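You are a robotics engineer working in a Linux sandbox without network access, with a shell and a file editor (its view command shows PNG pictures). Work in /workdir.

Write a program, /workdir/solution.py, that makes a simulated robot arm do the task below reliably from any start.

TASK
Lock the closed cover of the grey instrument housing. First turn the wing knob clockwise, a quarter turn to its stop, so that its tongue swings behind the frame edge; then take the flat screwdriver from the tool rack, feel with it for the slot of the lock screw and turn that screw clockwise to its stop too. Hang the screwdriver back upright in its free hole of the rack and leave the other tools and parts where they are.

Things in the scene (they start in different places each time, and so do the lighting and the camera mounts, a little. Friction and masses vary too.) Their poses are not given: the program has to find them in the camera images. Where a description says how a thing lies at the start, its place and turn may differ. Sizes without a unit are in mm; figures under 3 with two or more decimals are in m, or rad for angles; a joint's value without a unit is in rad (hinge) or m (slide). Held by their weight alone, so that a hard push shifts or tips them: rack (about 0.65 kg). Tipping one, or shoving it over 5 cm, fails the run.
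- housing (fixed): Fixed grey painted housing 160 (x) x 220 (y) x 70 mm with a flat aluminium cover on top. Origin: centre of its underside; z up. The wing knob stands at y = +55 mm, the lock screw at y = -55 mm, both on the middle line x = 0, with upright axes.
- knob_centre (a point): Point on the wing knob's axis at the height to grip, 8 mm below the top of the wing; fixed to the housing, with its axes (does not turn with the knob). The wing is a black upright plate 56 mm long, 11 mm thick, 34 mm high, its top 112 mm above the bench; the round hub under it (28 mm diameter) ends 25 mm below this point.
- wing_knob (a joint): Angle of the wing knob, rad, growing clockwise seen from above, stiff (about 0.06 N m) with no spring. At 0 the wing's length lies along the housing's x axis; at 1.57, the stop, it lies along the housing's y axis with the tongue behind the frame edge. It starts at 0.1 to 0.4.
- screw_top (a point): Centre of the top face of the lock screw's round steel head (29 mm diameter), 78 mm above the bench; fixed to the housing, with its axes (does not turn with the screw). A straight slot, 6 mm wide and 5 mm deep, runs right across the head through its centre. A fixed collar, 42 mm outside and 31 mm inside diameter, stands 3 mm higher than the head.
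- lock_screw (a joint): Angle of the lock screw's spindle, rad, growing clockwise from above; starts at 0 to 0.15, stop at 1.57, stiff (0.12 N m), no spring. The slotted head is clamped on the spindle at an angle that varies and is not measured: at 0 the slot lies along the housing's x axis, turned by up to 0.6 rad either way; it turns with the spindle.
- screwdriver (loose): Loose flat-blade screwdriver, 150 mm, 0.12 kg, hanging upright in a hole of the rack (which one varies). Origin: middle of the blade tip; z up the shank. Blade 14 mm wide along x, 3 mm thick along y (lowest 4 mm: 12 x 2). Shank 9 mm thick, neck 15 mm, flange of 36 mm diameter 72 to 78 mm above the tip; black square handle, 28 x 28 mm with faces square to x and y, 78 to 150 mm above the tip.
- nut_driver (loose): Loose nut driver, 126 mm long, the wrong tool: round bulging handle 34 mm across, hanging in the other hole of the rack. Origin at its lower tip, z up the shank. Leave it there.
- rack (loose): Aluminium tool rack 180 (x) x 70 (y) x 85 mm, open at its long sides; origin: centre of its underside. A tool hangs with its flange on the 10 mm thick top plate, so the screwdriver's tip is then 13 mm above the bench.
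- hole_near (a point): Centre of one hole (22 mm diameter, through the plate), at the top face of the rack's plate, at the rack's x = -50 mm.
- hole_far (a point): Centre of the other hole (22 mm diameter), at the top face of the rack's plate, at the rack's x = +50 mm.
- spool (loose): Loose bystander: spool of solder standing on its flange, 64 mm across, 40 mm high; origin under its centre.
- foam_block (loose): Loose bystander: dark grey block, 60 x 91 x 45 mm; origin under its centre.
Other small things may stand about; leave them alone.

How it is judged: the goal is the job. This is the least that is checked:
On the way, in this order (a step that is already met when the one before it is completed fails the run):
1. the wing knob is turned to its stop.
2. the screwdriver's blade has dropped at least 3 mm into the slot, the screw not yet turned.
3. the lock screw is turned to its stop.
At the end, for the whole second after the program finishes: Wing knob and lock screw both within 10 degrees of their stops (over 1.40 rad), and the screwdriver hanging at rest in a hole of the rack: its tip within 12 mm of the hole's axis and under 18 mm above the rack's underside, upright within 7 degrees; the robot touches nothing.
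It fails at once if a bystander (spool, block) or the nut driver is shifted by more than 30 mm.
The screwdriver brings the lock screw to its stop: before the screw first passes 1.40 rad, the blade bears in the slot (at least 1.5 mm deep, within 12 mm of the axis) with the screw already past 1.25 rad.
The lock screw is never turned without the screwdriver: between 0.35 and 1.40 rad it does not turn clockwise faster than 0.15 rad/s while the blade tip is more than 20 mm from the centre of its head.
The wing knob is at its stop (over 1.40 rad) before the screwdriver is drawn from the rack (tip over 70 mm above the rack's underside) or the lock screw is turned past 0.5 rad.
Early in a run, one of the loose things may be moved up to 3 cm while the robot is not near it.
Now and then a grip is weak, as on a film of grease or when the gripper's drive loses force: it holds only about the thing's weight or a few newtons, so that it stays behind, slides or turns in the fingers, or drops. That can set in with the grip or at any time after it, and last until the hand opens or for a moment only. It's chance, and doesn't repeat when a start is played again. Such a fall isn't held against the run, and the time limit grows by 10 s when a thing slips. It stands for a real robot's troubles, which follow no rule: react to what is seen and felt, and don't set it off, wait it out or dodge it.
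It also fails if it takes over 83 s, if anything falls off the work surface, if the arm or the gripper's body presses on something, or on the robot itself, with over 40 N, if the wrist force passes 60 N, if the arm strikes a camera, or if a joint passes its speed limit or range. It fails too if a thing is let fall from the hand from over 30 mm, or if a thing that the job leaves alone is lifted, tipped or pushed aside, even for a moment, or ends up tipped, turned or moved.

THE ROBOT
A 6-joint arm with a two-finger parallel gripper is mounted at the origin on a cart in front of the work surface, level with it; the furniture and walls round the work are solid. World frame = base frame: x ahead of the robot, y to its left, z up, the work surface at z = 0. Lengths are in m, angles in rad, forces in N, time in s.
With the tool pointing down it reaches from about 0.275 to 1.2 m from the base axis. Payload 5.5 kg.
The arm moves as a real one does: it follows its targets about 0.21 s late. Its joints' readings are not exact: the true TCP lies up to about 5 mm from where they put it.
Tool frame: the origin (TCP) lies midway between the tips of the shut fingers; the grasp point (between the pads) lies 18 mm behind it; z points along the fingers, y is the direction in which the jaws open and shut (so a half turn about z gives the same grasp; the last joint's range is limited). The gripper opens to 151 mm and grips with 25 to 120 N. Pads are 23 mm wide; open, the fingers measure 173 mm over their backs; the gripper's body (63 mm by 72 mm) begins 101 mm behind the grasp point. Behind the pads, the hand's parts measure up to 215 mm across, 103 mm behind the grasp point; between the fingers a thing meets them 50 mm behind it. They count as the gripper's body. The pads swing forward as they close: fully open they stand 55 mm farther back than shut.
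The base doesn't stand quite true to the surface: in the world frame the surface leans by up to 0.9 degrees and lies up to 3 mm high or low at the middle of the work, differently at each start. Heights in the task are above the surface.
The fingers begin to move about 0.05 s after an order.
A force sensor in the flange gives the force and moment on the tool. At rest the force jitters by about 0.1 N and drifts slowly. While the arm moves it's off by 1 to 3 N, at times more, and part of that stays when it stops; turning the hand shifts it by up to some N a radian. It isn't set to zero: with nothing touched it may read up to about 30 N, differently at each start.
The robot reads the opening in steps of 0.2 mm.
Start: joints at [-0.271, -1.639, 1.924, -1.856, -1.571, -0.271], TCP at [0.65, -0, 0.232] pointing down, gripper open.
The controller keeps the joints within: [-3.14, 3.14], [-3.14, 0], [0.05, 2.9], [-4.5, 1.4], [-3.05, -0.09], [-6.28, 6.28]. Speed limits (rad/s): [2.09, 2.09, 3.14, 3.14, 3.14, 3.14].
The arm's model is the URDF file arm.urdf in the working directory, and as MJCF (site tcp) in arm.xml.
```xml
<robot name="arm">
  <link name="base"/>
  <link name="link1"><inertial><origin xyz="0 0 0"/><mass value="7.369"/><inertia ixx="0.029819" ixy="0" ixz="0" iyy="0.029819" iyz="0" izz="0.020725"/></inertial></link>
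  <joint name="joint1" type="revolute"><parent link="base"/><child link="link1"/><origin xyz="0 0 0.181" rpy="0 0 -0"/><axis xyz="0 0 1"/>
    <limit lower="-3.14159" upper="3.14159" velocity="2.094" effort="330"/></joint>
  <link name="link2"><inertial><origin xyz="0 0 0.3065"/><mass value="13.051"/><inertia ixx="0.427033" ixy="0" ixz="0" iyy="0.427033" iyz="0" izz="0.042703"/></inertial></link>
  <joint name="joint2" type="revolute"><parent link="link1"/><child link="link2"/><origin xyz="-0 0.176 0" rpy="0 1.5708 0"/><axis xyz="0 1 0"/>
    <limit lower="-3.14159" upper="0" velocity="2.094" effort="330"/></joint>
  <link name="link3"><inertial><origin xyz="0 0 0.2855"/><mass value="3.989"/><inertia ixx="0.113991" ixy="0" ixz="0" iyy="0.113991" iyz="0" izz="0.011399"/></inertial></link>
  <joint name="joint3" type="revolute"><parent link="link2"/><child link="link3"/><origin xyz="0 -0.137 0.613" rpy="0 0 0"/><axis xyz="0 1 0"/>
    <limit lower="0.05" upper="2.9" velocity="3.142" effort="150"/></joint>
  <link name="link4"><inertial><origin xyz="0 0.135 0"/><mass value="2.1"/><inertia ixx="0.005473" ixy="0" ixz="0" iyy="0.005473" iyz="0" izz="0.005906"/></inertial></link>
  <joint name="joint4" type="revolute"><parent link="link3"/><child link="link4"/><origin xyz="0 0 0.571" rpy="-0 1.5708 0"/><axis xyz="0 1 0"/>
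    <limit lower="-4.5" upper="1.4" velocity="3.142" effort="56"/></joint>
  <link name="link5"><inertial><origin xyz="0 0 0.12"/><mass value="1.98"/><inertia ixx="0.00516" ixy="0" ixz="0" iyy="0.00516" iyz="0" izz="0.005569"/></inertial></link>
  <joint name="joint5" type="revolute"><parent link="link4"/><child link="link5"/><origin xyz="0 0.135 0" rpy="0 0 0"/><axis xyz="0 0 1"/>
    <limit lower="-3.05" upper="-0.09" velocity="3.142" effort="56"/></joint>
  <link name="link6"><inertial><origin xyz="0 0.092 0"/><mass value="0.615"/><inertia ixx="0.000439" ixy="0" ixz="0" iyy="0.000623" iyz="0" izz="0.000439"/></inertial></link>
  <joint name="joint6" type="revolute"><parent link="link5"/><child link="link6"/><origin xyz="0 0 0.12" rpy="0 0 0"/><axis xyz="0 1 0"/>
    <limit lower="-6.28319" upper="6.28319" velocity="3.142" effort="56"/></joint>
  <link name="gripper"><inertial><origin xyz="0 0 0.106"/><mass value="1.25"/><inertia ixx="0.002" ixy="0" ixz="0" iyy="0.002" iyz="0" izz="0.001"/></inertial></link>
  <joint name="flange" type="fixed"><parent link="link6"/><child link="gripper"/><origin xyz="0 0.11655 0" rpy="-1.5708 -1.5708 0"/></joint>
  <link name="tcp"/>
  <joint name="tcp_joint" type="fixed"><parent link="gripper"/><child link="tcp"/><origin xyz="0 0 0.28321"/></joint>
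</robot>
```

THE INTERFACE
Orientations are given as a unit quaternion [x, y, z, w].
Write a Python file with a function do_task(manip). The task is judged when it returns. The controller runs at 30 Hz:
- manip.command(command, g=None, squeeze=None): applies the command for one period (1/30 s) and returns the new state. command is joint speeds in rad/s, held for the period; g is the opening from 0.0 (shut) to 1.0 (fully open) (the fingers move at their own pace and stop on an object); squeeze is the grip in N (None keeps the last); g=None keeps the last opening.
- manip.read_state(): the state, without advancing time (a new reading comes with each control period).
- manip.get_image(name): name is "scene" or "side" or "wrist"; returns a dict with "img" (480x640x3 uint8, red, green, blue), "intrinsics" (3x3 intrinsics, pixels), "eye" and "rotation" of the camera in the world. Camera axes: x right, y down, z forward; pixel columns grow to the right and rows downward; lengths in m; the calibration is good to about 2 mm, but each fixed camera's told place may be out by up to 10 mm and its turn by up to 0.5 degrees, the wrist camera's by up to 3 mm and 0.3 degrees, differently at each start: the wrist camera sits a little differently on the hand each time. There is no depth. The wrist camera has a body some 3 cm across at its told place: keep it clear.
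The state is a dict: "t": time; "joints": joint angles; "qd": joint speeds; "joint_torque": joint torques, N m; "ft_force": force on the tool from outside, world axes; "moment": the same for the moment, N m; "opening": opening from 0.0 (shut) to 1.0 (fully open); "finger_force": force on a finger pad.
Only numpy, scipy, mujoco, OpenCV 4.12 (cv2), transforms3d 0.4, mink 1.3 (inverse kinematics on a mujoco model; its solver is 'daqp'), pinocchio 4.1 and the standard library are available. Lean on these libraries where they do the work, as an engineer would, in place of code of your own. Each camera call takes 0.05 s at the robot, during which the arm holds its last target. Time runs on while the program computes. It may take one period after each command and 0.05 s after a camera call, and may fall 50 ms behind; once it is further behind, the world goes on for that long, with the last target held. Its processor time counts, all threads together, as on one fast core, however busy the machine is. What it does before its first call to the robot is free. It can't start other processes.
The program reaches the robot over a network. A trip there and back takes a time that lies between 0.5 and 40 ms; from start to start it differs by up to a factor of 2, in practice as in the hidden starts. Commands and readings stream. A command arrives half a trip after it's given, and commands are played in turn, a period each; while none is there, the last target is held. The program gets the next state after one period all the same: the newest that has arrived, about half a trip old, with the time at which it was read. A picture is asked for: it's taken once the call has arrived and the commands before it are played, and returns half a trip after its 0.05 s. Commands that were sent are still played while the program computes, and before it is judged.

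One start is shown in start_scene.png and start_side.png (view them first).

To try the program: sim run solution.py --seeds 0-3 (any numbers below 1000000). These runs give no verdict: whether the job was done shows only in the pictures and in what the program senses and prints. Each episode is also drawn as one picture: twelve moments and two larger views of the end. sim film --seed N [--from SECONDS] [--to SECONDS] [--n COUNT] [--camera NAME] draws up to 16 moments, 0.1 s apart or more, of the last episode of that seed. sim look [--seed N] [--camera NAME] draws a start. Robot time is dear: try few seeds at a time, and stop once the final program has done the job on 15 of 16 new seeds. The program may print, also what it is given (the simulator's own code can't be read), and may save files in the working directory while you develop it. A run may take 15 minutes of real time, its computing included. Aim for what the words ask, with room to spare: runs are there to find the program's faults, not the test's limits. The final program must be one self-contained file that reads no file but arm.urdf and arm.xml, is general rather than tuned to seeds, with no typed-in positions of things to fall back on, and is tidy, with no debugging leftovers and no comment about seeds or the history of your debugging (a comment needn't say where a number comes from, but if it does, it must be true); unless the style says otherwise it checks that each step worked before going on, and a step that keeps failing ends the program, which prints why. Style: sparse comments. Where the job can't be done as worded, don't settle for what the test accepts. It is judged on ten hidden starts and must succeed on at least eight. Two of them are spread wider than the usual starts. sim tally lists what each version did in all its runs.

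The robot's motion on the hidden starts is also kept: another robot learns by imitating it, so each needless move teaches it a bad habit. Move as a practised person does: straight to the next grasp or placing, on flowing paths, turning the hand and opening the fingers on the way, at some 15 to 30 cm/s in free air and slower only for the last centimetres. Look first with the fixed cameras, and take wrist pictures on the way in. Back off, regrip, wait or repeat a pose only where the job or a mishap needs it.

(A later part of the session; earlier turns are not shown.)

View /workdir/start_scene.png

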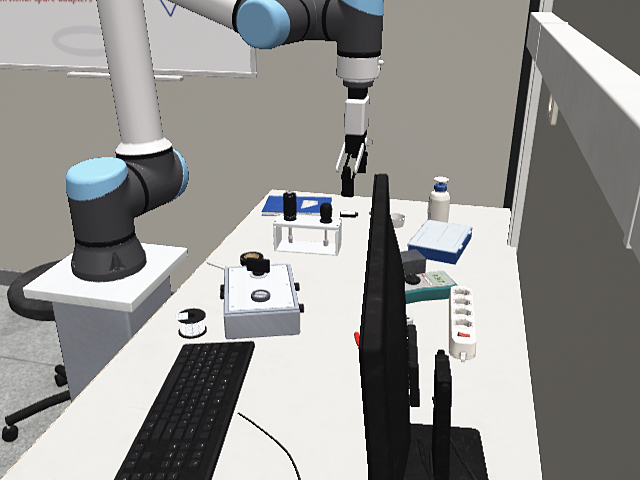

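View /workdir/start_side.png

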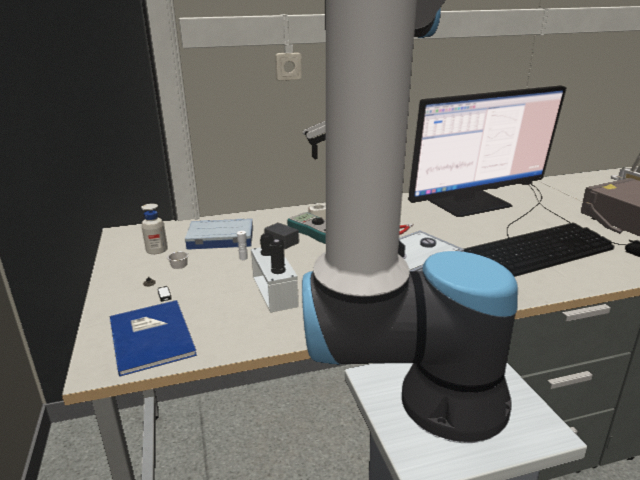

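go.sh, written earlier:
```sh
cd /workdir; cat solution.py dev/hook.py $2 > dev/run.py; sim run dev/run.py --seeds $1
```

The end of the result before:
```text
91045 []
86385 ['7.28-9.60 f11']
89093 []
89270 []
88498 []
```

```bash
cd /workdir; PYTHONPATH=dev python - <<'E'
from ed import Ed
e=Ed()
e.between("        def hand_at(","        def over_fallen","")
e.rep("hand_at(standing(est.lying, est.lean, LYING_TIP + [0, 0, height]), axes, 0.9)","hand_for(grip, standing(est.lying, est.lean, LYING_TIP + [0, 0, height]), axes, 0.9)")
e.rep("class Arm:",'''def hand_for(held, tip, axes, yaw_near):
    hand = axes @ turn([0, -held[3], 0])
    return pose_of(tip - hand @ in_hand(held, np.zeros(3)), hand, yaw_near)


class Arm:''')
e.between("\n        # The hand comes to lie","    def hang_driver",'''        self.blade_turn = 0
        self.hold(grip)

    def stand_upright(self):
        """With a slanted grip the hand comes to lie across the rack, on the housing's side."""
        arm, est = self.arm, self.est
        side = np.sign(est.rack[1] - est.housing[1])
        upright = self.at(est.rack, [0, 0, CARRY_HEIGHT], wrap(est.rack[3], np.pi) + side * (np.pi / 2 + 0.3))
        arm.guide()
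        arm.aim(np.r_[arm.pose[:2], 0.3, arm.pose[3:]])
        arm.finish(0.4)
        arm.aim(hand_for(est.held, upright[:3] + [0, 0, 0.03], rotation_of(upright), upright[3]), 3.5)
        arm.finish()
        self.guide_tip()

''')
e.rep('''        self.pick_up_fallen()
        self.hang_driver()
''','''        self.pick_up_fallen()
''')
e.rep('''        if not self.screw_locked:
            if not arm.carrying''','''        if arm.carrying and self.est.held[3] > 1:
            self.stand_upright()
            self.hang_driver()
        if not self.screw_locked:
            if not arm.carrying''')
e.rep('''        self.point, self.axes = point, axes
        self.pose = self.pose_at(self.q)
''','''        self.point, self.axes = point, axes
        self.pose[3] = self.q[0] - self.q[5]
        self.pose = self.pose_at(self.q)
''')
e.rep("arm.aim(over(height), 0.75)","arm.aim(over(height), 0.55 + (arm.goal()[2] - over(height)[2]) / 0.2)")
e.save()
E
python dev/show.py 91045 fits | cut -c1-200
cat > dev/t9.py <<'E'
from replay import *
import glob
L=[]
for f in sorted(glob.glob('data/k3/*.pkl')):
    j,view,r=from_run(f);S.note=lambda *a:0
    j.find_housing();j.measure_housing(view(3));S.note=print
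    v=view(len(r['shots'])-1);t=time.process_time();ok=j.measure_lying(v);print(f,ok,j.est.lying,time.process_time()-t)
    im=v.rgb.copy()
    if ok:
        p,uv=j.est.pixels(v,lying_parts,j.est.x);mix,_=outline(v,p,uv)
        for q in mix@uv: cv2.circle(im,tuple(np.int32(q+.5)),1,(0,255,0),-1)
    L.append(im)
cv2.imwrite('pics/g.png',np.vstack([np.hstack(L[i:i+3]) for i in (0,3)])[...,::-1])
E
OMP_NUM_THREADS=1 python dev/t9.py; python dev/show.py 86727 fits | tail -2
```

View /workdir/pics/g.png

```text
3 1.06 housing_parts 1.00 mount [ 0.   -0.11  0.   -0.18 -0.21 -0.07] lean [-3.42 -1.5 ] housing [ 502.36   47.6     3.11 -360.02] wing [-321.1] slot [253.01]
4 1.51 housing_parts 1.00 mount [ 0.58 -0.1   0.    0.27 -0.28 -0.31] lean [-3.04  4.16] housing [ 503.52   45.27    2.61 -358.86] wing [-325.22] slot [267.65]
5 4.33 housing_parts 1.00 mount [ 1.27 -1.02  0.   -0.97  2.67  0.47] lean [-6.77  7.1 ] housing [ 502.92   42.68    3.52 -356.9 ] wing [-1574.28] slot [272.25]
6 5.54 <lambda> 1.00 held [0. 0. 0. 0.]
6 5.54 hanging_parts 1.00 mount [ 1.21 -1.    0.   -0.72  3.02  0.6 ] lean [-5.9   7.67] rack [ 496.13  273.26    2.45 3058.96] hanging [ -0.25   1.05 940.01]
7 6.22 <lambda> 1.00 held [0. 0. 0. 0.]
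7 6.22 hanging_parts 1.00 mount [ 0.9  -0.88 -0.    0.25  3.59  0.96] lean [-6.52  9.13] rack [ 497.34  272.71    1.46 3063.14] hanging [  -0.38    1.02 1116.88]
8 7.74 held_parts 1.00 held [-0.06  0.03  1.72 11.52]
8 7.74 rack_parts 1.00 rack [ 496.07  272.68    1.47 3058.18]
9 10.40 <lambda> 1.00 held [ 0.    0.02  1.81 10.47]
9 10.40 hanging_parts 1.00 mount [ 1.79 -0.64  0.    1.19  3.15  0.3 ] lean [-7.54  7.66] rack [ 496.32  272.62    2.08 3057.9 ] hanging [  -0.03    0.03 -442.53]
10 10.98 <lambda> 1.00 held [ 0.02  0.02  1.79 10.38]
10 10.98 hanging_parts 1.00 mount [ 1.79 -0.62  0.    1.33  3.15  0.3 ] lean [-7.78  7.62] rack [ 496.33  272.6     1.91 3057.11] hanging [  -0.07   -0.23 -454.87]
11 12.87 held_parts 1.00 held [0.98 0.   0.17 4.02]
lying [[ 0.944  0.582 -0.245  0.005  1.72 ]
 [ 0.808  0.222  0.04   0.004  0.927]
 [ 0.806  0.506  0.042  0.075 -0.849]]
data/k3/r_86385.pkl True [ 0.585 -0.245  0.005  1.68 ] 0.14669231999999993
lying [[ 0.809  0.57  -0.109  0.08  -0.035]]
data/k3/r_86727.pkl False [ 0.57  -0.109  0.08  -0.035] 0.14442219899999997
lying [[ 0.892  0.437  0.322  0.001  2.295]
 [ 0.809  0.335 -0.183  0.005  0.431]]
data/k3/r_88498.pkl False [ 0.335 -0.183  0.005  0.431] 0.14504703200000002
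lying [[ 0.954  0.479  0.07   0.006 -1.833]
 [ 0.899  0.295  0.352  0.006 -0.805]]
data/k3/r_89093.pkl True [ 0.478  0.07   0.006 -1.844] 0.1403696109999999
lying [[ 0.944  0.588 -0.295  0.008 -2.494]]
data/k3/r_89270.pkl True [ 0.588 -0.298  0.007 -2.422] 0.13971475399999989
lying [[ 0.944  0.546  0.138  0.003 -1.537]
 [ 0.858  0.371 -0.176  0.004  0.721]
 [ 0.823  0.197 -0.054  0.003 -2.599]]
data/k3/r_91045.pkl True [ 0.549  0.138  0.003 -1.528] 0.13756773499999997
9 9.63 held_parts 1.00 held [ -0.95   0.11  45.79 -36.53]
9 9.63 housing_parts 1.00 mount [ 0.43  1.99  0.01  0.68 -0.1  -0.91] lean [-17.7   -4.72] housing [544.09   3.77   8.93 257.48] wing [-1575.76] slot [297.02]
```

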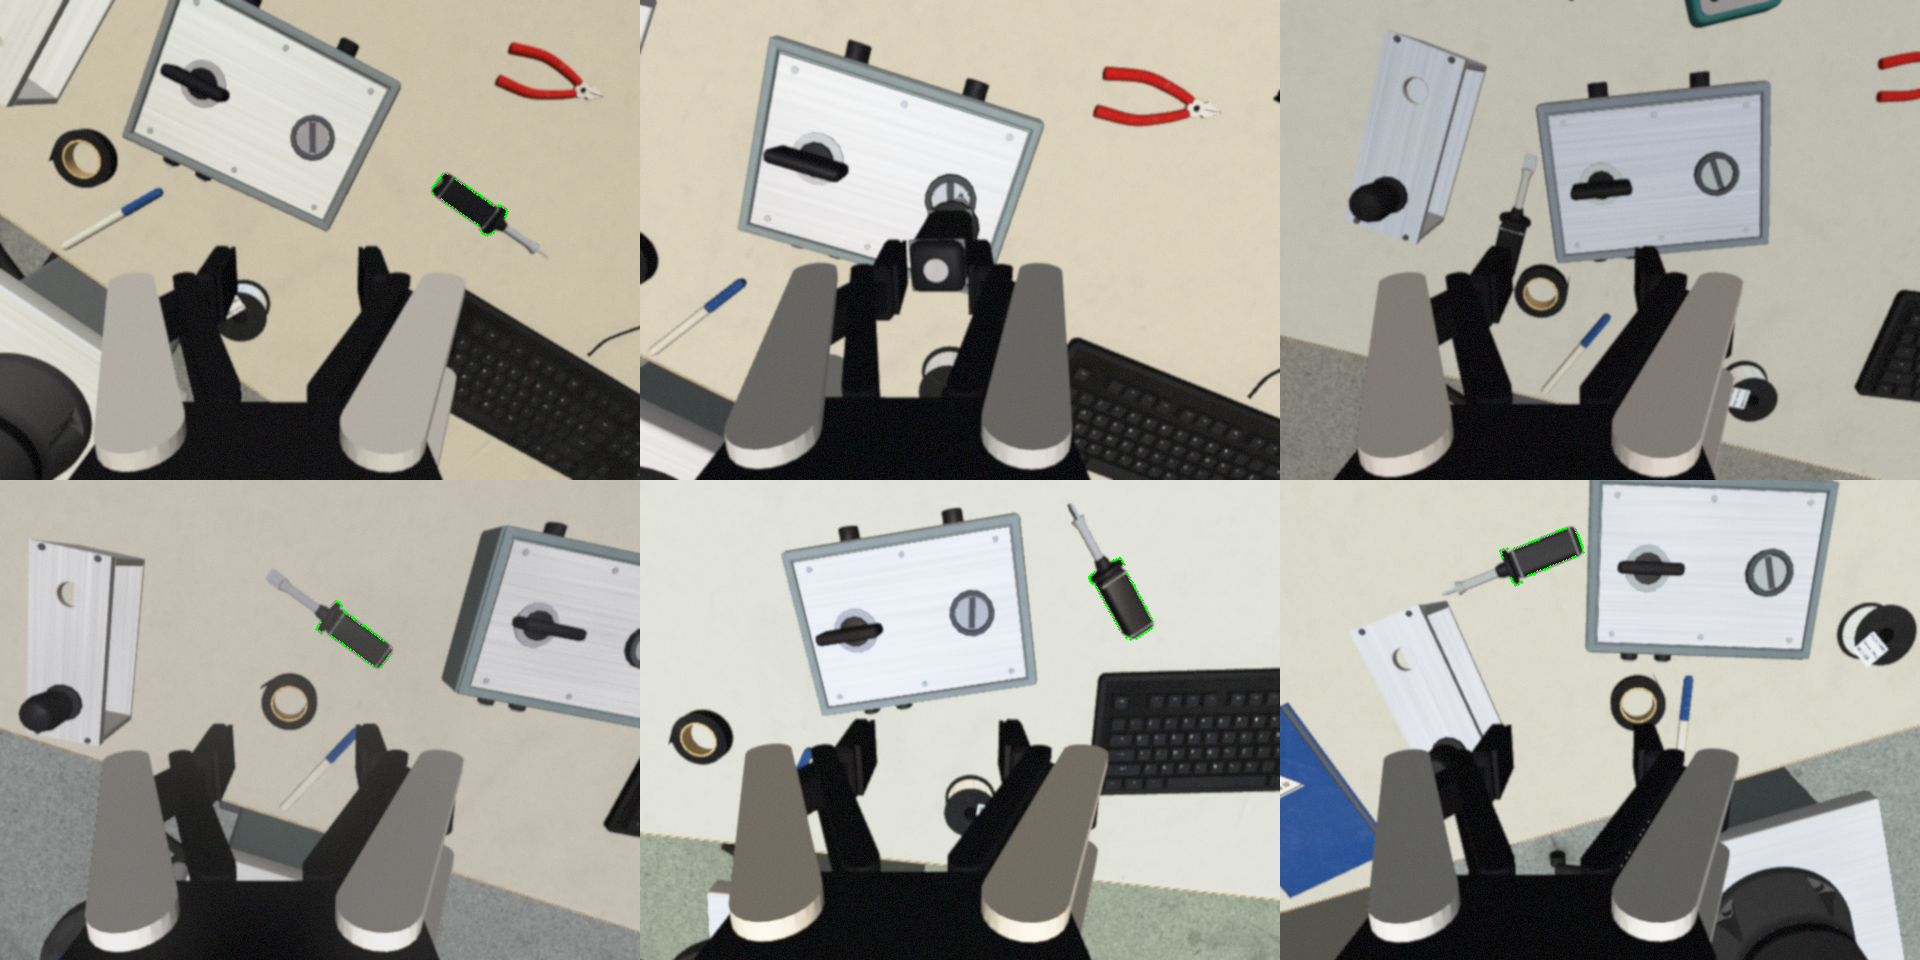

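```bash
cd /workdir; python dev/show.py 91045 pics 6 7 9 >/dev/null; python dev/show.py 91045 log 7.0 7.8
```

View /workdir/pics/g.png

```text
7.01 cmd 498.6 272.3 105.5 1.038 | at 498.5 272.3 105.6 1.030 | F -0.6 -0.5 1.1 M -0.00 -0.05 -0.013 | w 43.9 f 0
7.04 cmd 498.6 272.3 105.5 1.038 | at 498.5 272.3 105.5 1.034 | F -0.6 -0.5 1.4 M -0.01 -0.05 -0.018 | w 43.9 f 0
7.08 cmd 498.6 272.3 105.5 1.038 | at 498.5 272.3 105.4 1.036 | F -0.8 -0.4 1.8 M -0.01 -0.05 -0.014 | w 42.5 f 0
7.11 cmd 498.6 272.3 105.5 1.038 | at 498.6 272.3 105.4 1.037 | F -0.7 -0.4 1.8 M -0.00 -0.05 -0.009 | w 37.6 f 0
7.14 cmd 498.6 272.3 105.5 1.038 | at 498.6 272.3 105.4 1.038 | F -0.6 -0.8 1.6 M 0.01 -0.05 -0.018 | w 32.3 f 0
7.17 cmd 498.6 272.3 105.5 1.038 | at 498.6 272.3 105.4 1.038 | F -4.3 -3.7 30.2 M -0.65 1.17 0.025 | w 27.4 f 28
7.21 cmd 498.6 272.3 105.5 1.038 | at 499.1 272.4 105.9 1.039 | F -0.9 -1.3 3.5 M -0.00 -0.11 -0.016 | w 26.2 f 70
7.24 cmd 498.6 272.3 105.5 1.038 | at 499.0 272.4 105.8 1.039 | F -0.5 -0.4 6.3 M 0.05 -0.21 -0.032 | w 26.2 f 70
7.28 cmd 498.6 272.3 105.5 1.038 | at 499.0 272.4 105.8 1.039 | F -0.3 -0.2 6.1 M 0.05 -0.19 -0.031 | w 26.2 f 70
7.31 cmd 497.6 271.4 14.2 1.038 | at 498.1 271.6 14.5 1.039 | F -0.4 -0.2 6.4 M 0.05 -0.22 -0.028 | w 26.2 f 70
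7.34 cmd 497.6 271.5 14.9 1.038 | at 498.1 271.6 14.5 1.039 | F -0.1 -0.1 5.8 M 0.06 -0.27 -0.026 | w 26.2 f 70
7.38 cmd 497.6 271.5 16.6 1.038 | at 498.0 271.5 14.5 1.039 | F 0.0 -0.4 4.1 M -0.00 -0.37 -0.010 | w 26.2 f 71
7.41 cmd 497.6 271.5 19.3 1.038 | at 497.9 271.5 14.5 1.038 | F -0.4 0.1 1.7 M -0.01 -0.15 -0.014 | w 26.2 f 70
7.44 cmd 497.7 271.6 23.1 1.038 | at 497.6 271.5 14.7 1.038 | F -0.7 -0.3 0.7 M -0.03 -0.01 -0.012 | w 27.2 f 30
7.47 cmd 497.6 271.5 14.7 1.038 | at 497.4 271.4 15.2 1.038 | F -1.0 0.1 -0.1 M -0.03 0.01 -0.016 | w 27.8 f 9
7.51 cmd 497.6 271.5 14.7 1.038 | at 497.4 271.5 16.1 1.038 | F -0.5 0.0 1.8 M -0.09 -0.05 -0.021 | w 27.8 f 4
7.54 cmd 497.6 271.5 14.7 1.038 | at 497.8 271.6 16.8 1.038 | F -5.6 1.1 16.2 M -0.10 1.57 -0.043 | w 24.8 f 122
7.58 cmd 497.6 271.5 14.7 1.038 | at 498.5 271.7 17.2 1.039 | F -0.6 0.9 2.8 M -0.07 -0.20 -0.023 | w 24.8 f 122
7.61 cmd 497.6 271.5 14.7 1.038 | at 498.5 271.7 17.0 1.039 | F -6.1 0.4 19.3 M -0.19 1.82 -0.059 | w 24.8 f 124
7.64 cmd 497.6 271.5 14.7 1.038 | at 498.7 271.7 17.0 1.039 | F -5.8 0.2 21.6 M -0.28 1.77 -0.049 | w 24.8 f 125
7.67 cmd 497.6 271.5 14.7 1.038 | at 498.9 271.8 16.9 1.039 | F -5.7 0.3 24.9 M -0.34 2.03 -0.039 | w 24.8 f 125
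7.71 cmd 497.6 271.5 14.7 1.038 | at 499.1 271.8 16.9 1.039 | F -5.7 0.3 26.9 M -0.38 2.22 -0.038 | w 24.8 f 125
7.74 cmd 497.6 271.5 14.7 1.038 | at 499.2 271.8 16.9 1.039 | F -6.4 0.2 28.4 M -0.41 2.35 -0.042 | w 24.8 f 126
```

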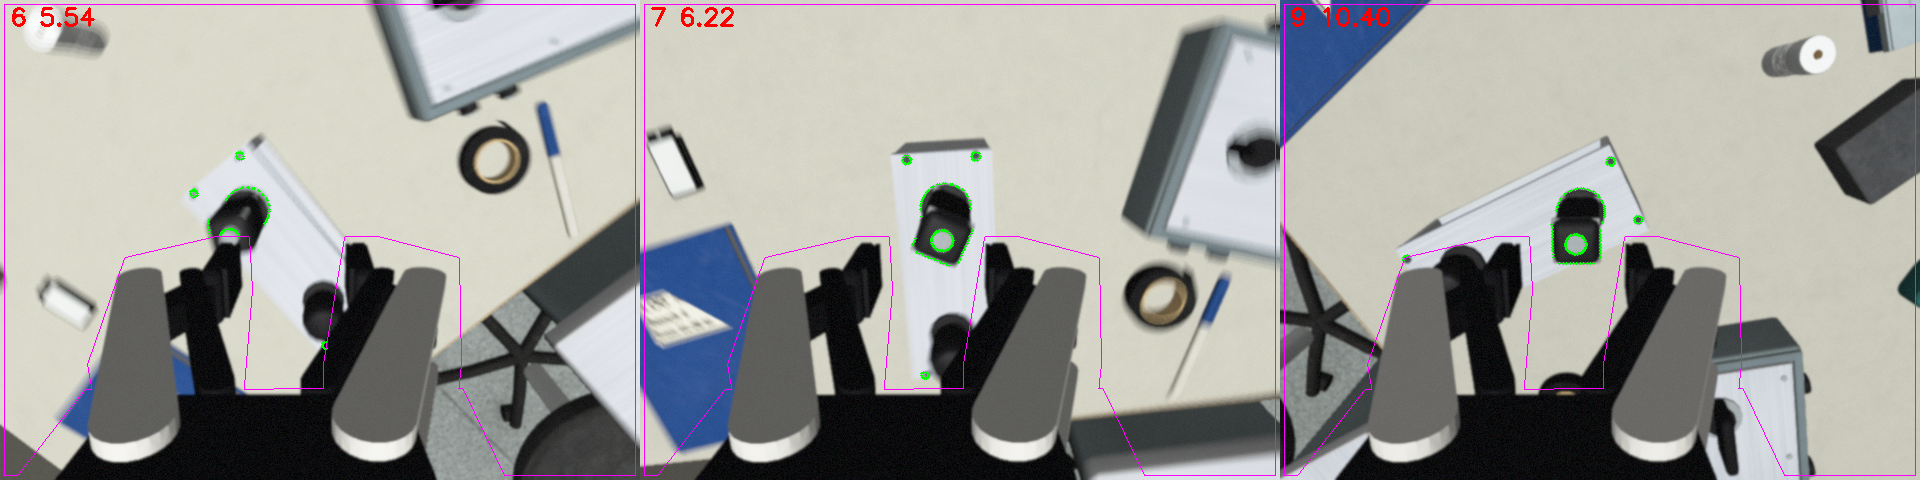

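```bash
cd /workdir; grep -n "def approach_rack" -A28 solution.py | head -40; PYTHONPATH=dev python - <<'E'
from ed import Ed
e=Ed()
e.rep("[x, y, 0.23] - 0.035 * along","[x, y, 0.235] - 0.045 * along")
e.between("        arm.aim(np.r_[arm.goal()[:3], hover[3:]])","            return\n        # From",'''        seconds = arm.aim(np.r_[arm.goal()[:3], hover[3:]], 0.45 + abs(heading - arm.pose[3]) / 1.9)
        arm.aim(hover, max(seconds + 0.1, 0.4 + distance(hover, arm.pose) / CRUISE))
        arm.finish(0.45)
        arm.aim(hover + np.r_[0.035 * along - [0, 0, 0.03], 0, 0, 0], 1.0)
        arm.run(0.25)
        if self.measure_hanging(self.look(), 0.15):
''')
e.rep("np.linalg.norm(change[:3]) / 0.26","np.linalg.norm(change[:3]) / CRUISE")
e.rep("FULL_OPENING = ","CRUISE = 0.26\nFULL_OPENING = ")
e.rep("max(est.hanging[2] + np.arange","max(est.hanging[2].clip(-0.15, 0.15) + np.arange")
e.rep('''        found = []
        for level''','''        view.hide(standing(est.rack, est.lean, drum(0.025, PLATE_TOP, 0.14) + [0.1, 0, 0]))
        found = []
        for level''')
e.save()
E
sh dev/go.sh 41,42,43 dev/drop.py | grep -v -e drawn -e coarse -e blade -e handle | awk '!/    held/ || $3>2.5'
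```

```text
800:    def approach_rack(self):
801-        arm = self.arm
802-        if self.rack_in_scene and distance(self.est.housing, self.housing_in_scene) < 0.05:
803-            self.rack_near[:2] = self.rack_near[:2] + self.est.housing[:2] - self.housing_in_scene[:2]
804-        x, y, yaw = self.rack_near
805-        heading = wrap(yaw, np.pi) - 0.3
806-        along = rot_z(heading)[:, 0]
807-        hover = np.r_[[x, y, 0.23] - 0.035 * along, heading, self.est.lean]
808-        arm.aim(np.r_[arm.goal()[:2], hover[2], arm.goal()[3:]], 0.7)
809-        arm.run(0.1)
810-        arm.aim(np.r_[arm.goal()[:3], hover[3:]])
811-        arm.aim(hover)
812-        arm.finish(0.4)
813-        view = self.look()
814-        arm.aim(hover + np.r_[0.025 * along - [0, 0, 0.025], 0, 0, 0], 0.7)
815-        if self.measure_hanging(view, 0.15):
816-            return
817-        # From farther back the fingers hide none of the rack.
818-        arm.aim(hover + np.r_[0.05 * rot_z(yaw)[:, 0] - 0.08 * along, 0, 0, 0])
819-        for early in (0.3, 0):
820-            arm.finish(early)
821-            if self.measure_hanging(self.look(), 0.18):
822-                return
823-        raise Failure("the wrist camera does not find the screwdriver in the rack")
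824-
825-    def hold(self, grip):
826-        self.est.reset("held", grip)
827-        self.guide_tip()
828-        self.arm.carrying, self.arm.weak, self.grip_in_doubt = True, False, False
seed 41: ran (39.65 s)
  peaks (forces smoothed over 0.04 s; joint_speed as a share of its limit): {'wrist_N': 14.18, 'joint_speed': 0.75}
  printed:
    knob True -1.5868 3.825
    rack [0.4312 0.2233 0.0315] 0.9375
    will drop 1 0.8425813379793173
    mishap 9.5 17.2085
    the grip on the screwdriver has changed
    held 9.7833 43.0828 [-1.3515 -0.103  45.7489 -6.0202]
    mishap 9.9333 2.6405
    the screwdriver is not in the hand
    lying [[ 0.9583  0.6178 -0.2795  0.0137 -1.368 ]]
    lying [[ 0.9444  0.6168 -0.2826  0.0135 -1.384 ]
     [ 0.8472  0.3956 -0.1828  0.0107  0.3563]]
    seat True -0.0005 22.7917
    rack [ 0.4332  0.2323 -0.0102] 0.9062
    depth True 0.0051 30.9
    screw True -0.0051 32.9
    turned 1.4581
    seat True -0.0002 37.2667
    rack [0.4303 0.2258 0.0224] 0.9583
    done: knob and screw are at their stops and the screwdriver hangs in the rack
    tag 86727
seed 42: stopped at 83.00 s: out of time (83.0 s)
  peaks (forces smoothed over 0.04 s; joint_speed as a share of its limit): {'wrist_N': 31.98, 'joint_speed': 0.76}
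  printed:
    knob True -1.5853 3.8917
    rack [ 0.4317  0.3301 -2.9696] 0.8551
    will drop 1 0.30090557274240615
    mishap 9.5 17.2
    the grip on the screwdriver has changed
    held 9.7833 19.0837 [  0.       0.      17.6272 -80.    ]
    mishap 9.9167 0.0
    the screwdriver is not in the hand
    lying [[ 0.8472  0.2909 -0.0819  0.0042 -0.8236]
     [ 0.8419  0.2034  0.5002  0.0059  0.0091]]
    lying [[ 0.9307  0.2946  0.2284  0.0053 -2.1654]
     [ 0.8761  0.2816 -0.0439  0.0043  1.5082]
     [ 0.8016  0.2216  0.1359  0.0047 -0.3818]]
    lying [[ 0.9461  0.2894  0.2216  0.0053 -2.1972]
     [ 0.9028  0.1807  0.3838  0.0055  3.0944]
     [ 0.8333  0.1304  0.3846  0.0053 -3.1128]]
    seat False -0.0033 29.95
    rack [ 0.4068  0.29   -0.5834] 0.5729
    rack [ 0.4073  0.2905 -0.5888] 0.5729
    mishap 32.4917 0.0
    the screwdriver is not in the hand
    rack [ 0.4064  0.2889 -0.5696] 0.5729
    rack [ 0.4064  0.2889 -0.5696] 0.5729
    lying [[ 0.9583  0.4956  0.1985  0.006  -0.8928]
     [ 0.858   0.2012  0.0281  0.0041 -2.2671]
     [ 0.8557  0.2246  0.0768  0.0044  1.39  ]]
    lying [[ 0.9444  0.4954  0.197   0.006  -0.85  ]]
    seat False -0.0033 46.7167
    rack [0.4145 0.2949 2.4304] 0.5521
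    rack [0.4145 0.295  2.4258] 0.5521
    mishap 49.1667 0.0
    the screwdriver is not in the hand
    rack [0.4327 0.3031 0.05  ] 0.5563
    rack [0.4327 0.3031 0.05  ] 0.5563
    lying [[ 0.8646  0.2043  0.0221  0.0039 -2.1608]
     [ 0.8559  0.2233  0.0778  0.0042  1.4262]
     [ 0.8216  0.1561  0.3566  0.005   1.0556]]
    lying [[ 0.9056  0.2752  0.5083  0.0061  2.1049]
     [ 0.8787  0.2054  0.0648  0.0041 -2.0222]
     [ 0.835   0.2219  0.1337  0.0044  1.4584]]
    lying [[ 0.9463  0.5665  0.2903  0.0066 -0.2914]
     [ 0.8214  0.6815  0.1385  0.0065 -0.9813]]
    lying [[ 0.9444  0.5636  0.2859  0.0064 -0.3225]
     [ 0.8139  0.3955  0.1369  0.005   2.1658]]
    seat False -0.0033 66.475
    rack [ 0.4508  0.3029 -0.0115] 0.5417
    rack [0.4146 0.295  2.4266] 0.5521
    mishap 69.0167 0.0
    the screwdriver is not in the hand
    rack [ 0.4334  0.304  -0.0152] 0.5651
    rack [0.4147 0.2942 2.4314] 0.5449
    lying [[ 0.8684  0.1993  0.0198  0.0036 -2.1208]
     [ 0.856   0.222   0.0831  0.004   1.414 ]
     [ 0.8156  0.1565  0.3568  0.0049  1.0781]]
    lying [[ 0.9056  0.275   0.5083  0.0061  2.1028]
     [ 0.8779  0.2012  0.0581  0.0038 -2.0242]
     [ 0.8314  0.2177  0.1371  0.0042  0.5612]]
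    lying [[ 0.9408  0.5673  0.2824  0.0064 -0.3416]
     [ 0.8133  0.6795  0.1383  0.0062 -1.2239]]
    lying [[ 0.9444  0.563   0.279   0.0063 -0.3635]
     [ 0.8139  0.4094  0.1015  0.0047 -1.4036]]
    tag 89093
seed 43: ran (44.43 s)
  peaks (forces smoothed over 0.04 s; joint_speed as a share of its limit): {'wrist_N': 15.24, 'joint_speed': 0.82}
  printed:
    knob True -1.5764 3.625
    rack [0.5176 0.272  3.014 ] 0.9073
    will drop 1 0.6885116432505993
    mishap 9.5 17.2275
    the grip on the screwdriver has changed
    held 9.7833 27.1889 [   0.        0.       23.6287 -120.    ]
    mishap 9.9167 0.0
    the screwdriver is not in the hand
    lying []
    lying [[ 0.8673  0.3546 -0.1813  0.008  -1.114 ]
     [ 0.8268  0.1022  0.2604  0.0033  1.6956]]
    lying [[ 0.938   0.6269 -0.2666  0.0101  2.3684]
     [ 0.8723  0.772   0.1437  0.0079 -0.1433]
     [ 0.825   0.7887 -0.3158  0.0114  1.7777]]
    lying [[ 0.9444  0.6213 -0.2651  0.0105  2.4571]]
    seat True -0.0008 26.8417
    rack [0.5187 0.276  2.9944] 0.9027
    depth True 0.0063 35.375
    screw True -0.0054 37.375
    turned 1.455
    seat True -0.0 42.05
    rack [0.5175 0.2741 3.0208] 0.9771
    done: knob and screw are at their stops and the screwdriver hangs in the rack
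    tag 89270
3 run
```

```bash
cd /workdir; python dev/show.py 89093 fits | cut -c1-220 | head -14;  python dev/show.py 89093 pics 6 7 12 13 14 >/dev/null; sim film --seed 42 --from 20 --to 31 --n 12
```

View /workdir/pics/g.png

```text
3 0.89 housing_parts 1.00 mount [-0.01 -0.18  0.   -0.39  0.46  0.15] lean [ 5.38 -6.41] housing [550.82 -80.96   5.45 156.  ] wing [-114.72] slot [-281.92]
4 1.34 housing_parts 1.00 mount [ 0.   -0.18  0.   -0.44  0.44  0.15] lean [ 5.09 -6.82] housing [550.66 -81.03   5.22 155.74] wing [-119.43] slot [-283.1]
5 4.33 housing_parts 1.00 mount [ 0.31 -0.03  0.   -2.47  2.16  0.62] lean [ 2.08 -4.76] housing [549.77 -82.38   5.31 155.2 ] wing [-1578.01] slot [-279.66]
6 6.51 <lambda> 1.00 held [0. 0. 0. 0.] lying [0. 0. 0. 0.]
6 6.51 hanging_parts 1.00 mount [ 0.3  -0.18  0.   -2.69  2.47  0.72] lean [ 3.19 -4.4 ] rack [  430.67   330.36     8.45 -3000.8 ] hanging [ -0.21  -0.64 513.74]
7 7.06 <lambda> 1.00 held [0. 0. 0. 0.] lying [0. 0. 0. 0.]
7 7.06 hanging_parts 1.00 mount [ 0.32 -0.17  0.   -2.79  2.44  0.68] lean [ 3.29 -4.44] rack [  430.61   330.41     8.45 -3000.82] hanging [ -0.19  -0.61 513.43]
8 8.68 held_parts 1.00 held [-0.38  0.03 -0.36  2.31] lying [0. 0. 0. 0.]
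9 9.70 held_parts 0.00 held [ -0.49   0.    18.   -80.  ] lying [0. 0. 0. 0.]
10 10.95 lying_parts 0.00 held [ -0.49   0.    18.   -80.  ] lying [ 290.93  -81.91    4.21 -823.59]
10 10.95 lying_parts 0.00 held [ -0.49   0.    18.   -80.  ] lying [203.36 500.17   5.89   9.07]
11 12.47 lying_parts 1.00 held [ -0.49   0.    18.   -80.  ] lying [  293.03   223.04     5.37 -2174.53]
12 14.55 lying_parts 1.00 held [ -0.49   0.    18.   -80.  ] lying [  291.94   225.07     5.48 -2184.87]
13 22.83 rack_parts 0.00 rack [  429.79   329.86     8.5  -3001.26]
picture: /workdir/pics/part_0_42.png
```

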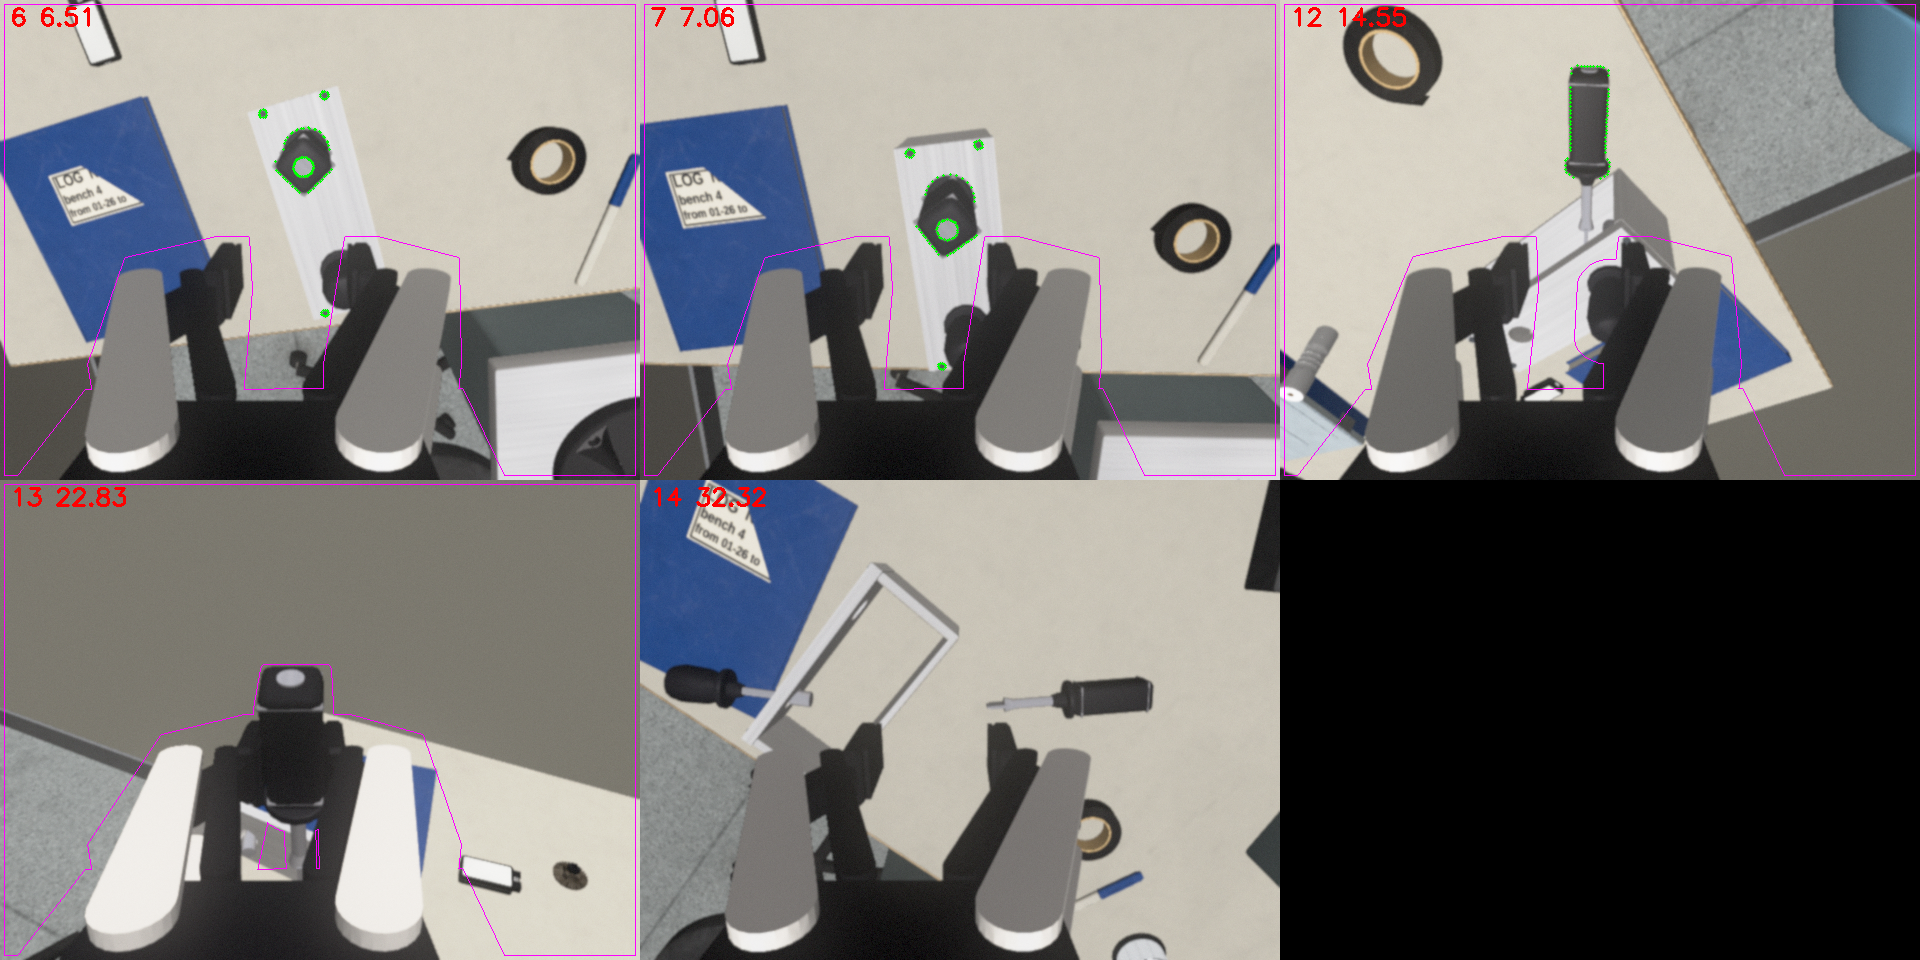

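```bash
cd /workdir; PYTHONPATH=dev python - <<'E'
from ed import Ed
e=Ed()
e.rep('''        self.blade_turn = 0
        self.hold(grip)
''','''        self.blade_turn = 0
        self.hold(grip)
        if np.all(abs((arm.pose[:3] - est.rack[:3]) @ rot_z(est.rack[3]) - [0.05, 0, 0])[:2] < [0.1, 0.045]):
            # The tip lies under the rack's plate: draw it out before lifting.
            arm.aim(raised(arm.pose, 0.06) + [0, 0, 0.015, 0, 0, 0], 1.0)
            arm.finish()
''')
e.between("            felt, _ = arm.touch_down(self.over_hole","            arm.aim(self.over_hole(PLATE_TOP + 0.02))",'''            felt, _ = arm.touch_down(self.over_hole(HANGING_TIP - 0.008)[2])
            note('seat', felt, self.height(self.over_hole) - HANGING_TIP, arm.state['t'])
            if not felt or self.height(self.over_hole) > HANGING_TIP + 0.005:
                self.measure_held(self.look())
            gap = self.height(self.over_hole) - HANGING_TIP
            if gap < 0.005 and (felt or arm.weak or gap > -0.004):
                return
            print("the screwdriver misses its seat: lifting it again")
''')
e.rep('''            arm.finish(-0.3)
            if self.measure_lying(self.look()):
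                return
''','''            for _ in range(2):
                arm.finish(-0.5)
                if self.measure_lying(self.look()):
                    return
''')
e.save()
E
cat > dev/slip.py <<'E'
_PLAN={'86727':('carry',1,.8,.14),'89093':('carry',2,1.0,.3),'89270':('line_up',1,.05,.12),'88498':('lift',2,.25,.2),'86385':('lift',1,.35,.5),'91045':('carry',2,.5,.17)}
_st=dict(at=None,n={})
def _wrap(name):
    f=getattr(Job,name)
    def w(self,*a):
        p=_PLAN[('%.5f'%self.scene.eye[0])[2:]];_st['n'][name]=_st['n'].get(name,0)+1
        if p[0]==name and p[1]==_st['n'][name]: _st['at']=self.arm.state['t']+p[2];_st['len']=p[3];print('inject',p,_st['at'])
        return f(self,*a)
    setattr(Job,name,w)
for n in('carry','line_up','lift'): _wrap(n)
def _cmd(s,v,g,q):
    if _st['at'] and _st['at']<s.t<_st['at']+_st['len']: g=.029/.151
    st=s.m.command(v,g,q); s.t=st['t']; return st
_M.command=_cmd
E
sh dev/go.sh 40-45 dev/slip.py | grep -v -e drawn -e coarse -e blade -e handle -e "    rack" -e "^     \[" -e printed | awk '!/    held/ || $3>2.5'
```

```text
seed 40: stopped at 31.82 s: the force at the wrist passed 60 N (31.82 s)
  peaks (forces smoothed over 0.04 s; joint_speed as a share of its limit): {'wrist_N': 65.72, 'joint_speed': 0.74}
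    knob True -1.5867 3.8917
    mishap 8.5667 30.1959
    the grip on the screwdriver has changed
    mishap 8.6667 67.6405
    the grip on the screwdriver has changed
    held 8.95 3.7736 [ 0.4856 -0.0177  1.7944  1.5971]
    inject ('carry', 2, 0.5, 0.17) 9.45
    mishap 9.55 21.2058
    the grip on the screwdriver has changed
    mishap 9.8333 0.0
    the screwdriver is not in the hand
    lying [[ 0.8806  0.3772 -0.1739  0.0062  0.8157]
    lying [[ 0.8778  0.3772 -0.1739  0.0062  0.8157]]
    lying [[ 0.9328  0.2756 -0.1228  0.0065 -0.686 ]
    lying [[ 0.8889  0.274  -0.1269  0.0071 -0.6499]
    seat True -0.0 25.4583
    held 30.575 35.9708 [   0.        0.       -9.3764 -200.    ]
    mishap 30.575 69.9796
    the grip on the screwdriver has changed
    tag 91045
seed 41: ran (39.27 s, 0.07 s of it while the program computed)
  peaks (forces smoothed over 0.04 s; joint_speed as a share of its limit): {'wrist_N': 18.25, 'joint_speed': 0.76}
    knob True -1.587 3.9583
    inject ('carry', 1, 0.8, 0.14) 8.9
    mishap 9.0 17.1928
    the grip on the screwdriver has changed
    mishap 9.2833 0.0
    the screwdriver is not in the hand
    lying [[ 0.9425  0.4987 -0.0761  0.0803 -1.081 ]
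    lying [[ 0.9444  0.5042 -0.0781  0.0811 -0.9988]
    seat True -0.0042 22.4083
    depth True 0.005 30.55
    screw True 0.0056 32.5167
    turned 1.4632
    seat True -0.0001 36.8833
    done: knob and screw are at their stops and the screwdriver hangs in the rack
    tag 86727
seed 42: ran (49.23 s)
  peaks (forces smoothed over 0.04 s; joint_speed as a share of its limit): {'wrist_N': 29.24, 'joint_speed': 0.76}
    knob True -1.5888 3.7583
    depth True 0.0008 12.3833
    screw True 0.0826 22.75
    turned -0.3818
    inject ('carry', 2, 1.0, 0.3) 24.7
    mishap 24.7833 17.4189
    the grip on the screwdriver has changed
    held 25.0667 36.8964 [ 0.6112  0.0285 33.1481 -9.1012]
    mishap 25.2167 71.5208
    the grip on the screwdriver has changed
    depth True -0.0019 26.225
    screw True -0.3557 42.1417
    turned 2.5378
    seat True 0.0028 46.8417
    done: knob and screw are at their stops and the screwdriver hangs in the rack
    tag 89093
seed 43: ran (23.04 s)
  peaks (forces smoothed over 0.04 s; joint_speed as a share of its limit): {'wrist_N': 17.66, 'joint_speed': 0.56}
    knob True -1.5753 3.5917
    mishap 7.6083 36.4562
    the grip on the screwdriver has changed
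    inject ('line_up', 1, 0.05, 0.12) 8.0
    mishap 8.25 69.9844
    the grip on the screwdriver has changed
    held 8.5333 8.9359 [-0.2362 -0.0026  7.9038  0.7239]
    renewing the grip
    depth True 0.0052 14.05
    screw True 0.0057 16.0167
    turned 1.4282
    seat True 0.0002 20.6583
    done: knob and screw are at their stops and the screwdriver hangs in the rack
    tag 89270
seed 44: ran (22.67 s)
  peaks (forces smoothed over 0.04 s; joint_speed as a share of its limit): {'wrist_N': 28.27, 'joint_speed': 0.44}
    knob True -1.5836 3.6917
    depth True 0.0049 10.825
    screw True -0.0364 12.925
    inject ('lift', 2, 0.25, 0.2) 13.3083
    mishap 13.3917 17.4627
    the grip on the screwdriver has changed
    mishap 13.675 70.5588
    the grip on the screwdriver has changed
    depth True 0.0046 15.3083
    renewing the grip
    held 16.45 4.2906 [ 1.3787  0.0468 -1.1268 17.6311]
    turned 1.4892
    seat True 0.0018 20.2833
    done: knob and screw are at their stops and the screwdriver hangs in the rack
    tag 88498
seed 45: ran (23.07 s)
  peaks (forces smoothed over 0.04 s; joint_speed as a share of its limit): {'wrist_N': 11.19, 'joint_speed': 0.55}
    knob True -1.5878 3.825
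    inject ('lift', 1, 0.35, 0.5) 7.5
    mishap 7.5833 17.1822
    the grip on the screwdriver has changed
    held 7.8667 56.7363 [-0.4084  0.0167 58.9683 -1.4264]
    held 7.95 29.0326 [  0.       0.     -32.3408 -78.5736]
    mishap 8.1833 0.0
    the screwdriver is not in the hand
    depth True 0.005 14.5583
    screw True -0.0158 16.5917
    turned 1.4878
    seat True -0.0001 20.6917
    done: knob and screw are at their stops and the screwdriver hangs in the rack
    tag 86385
6 run
```

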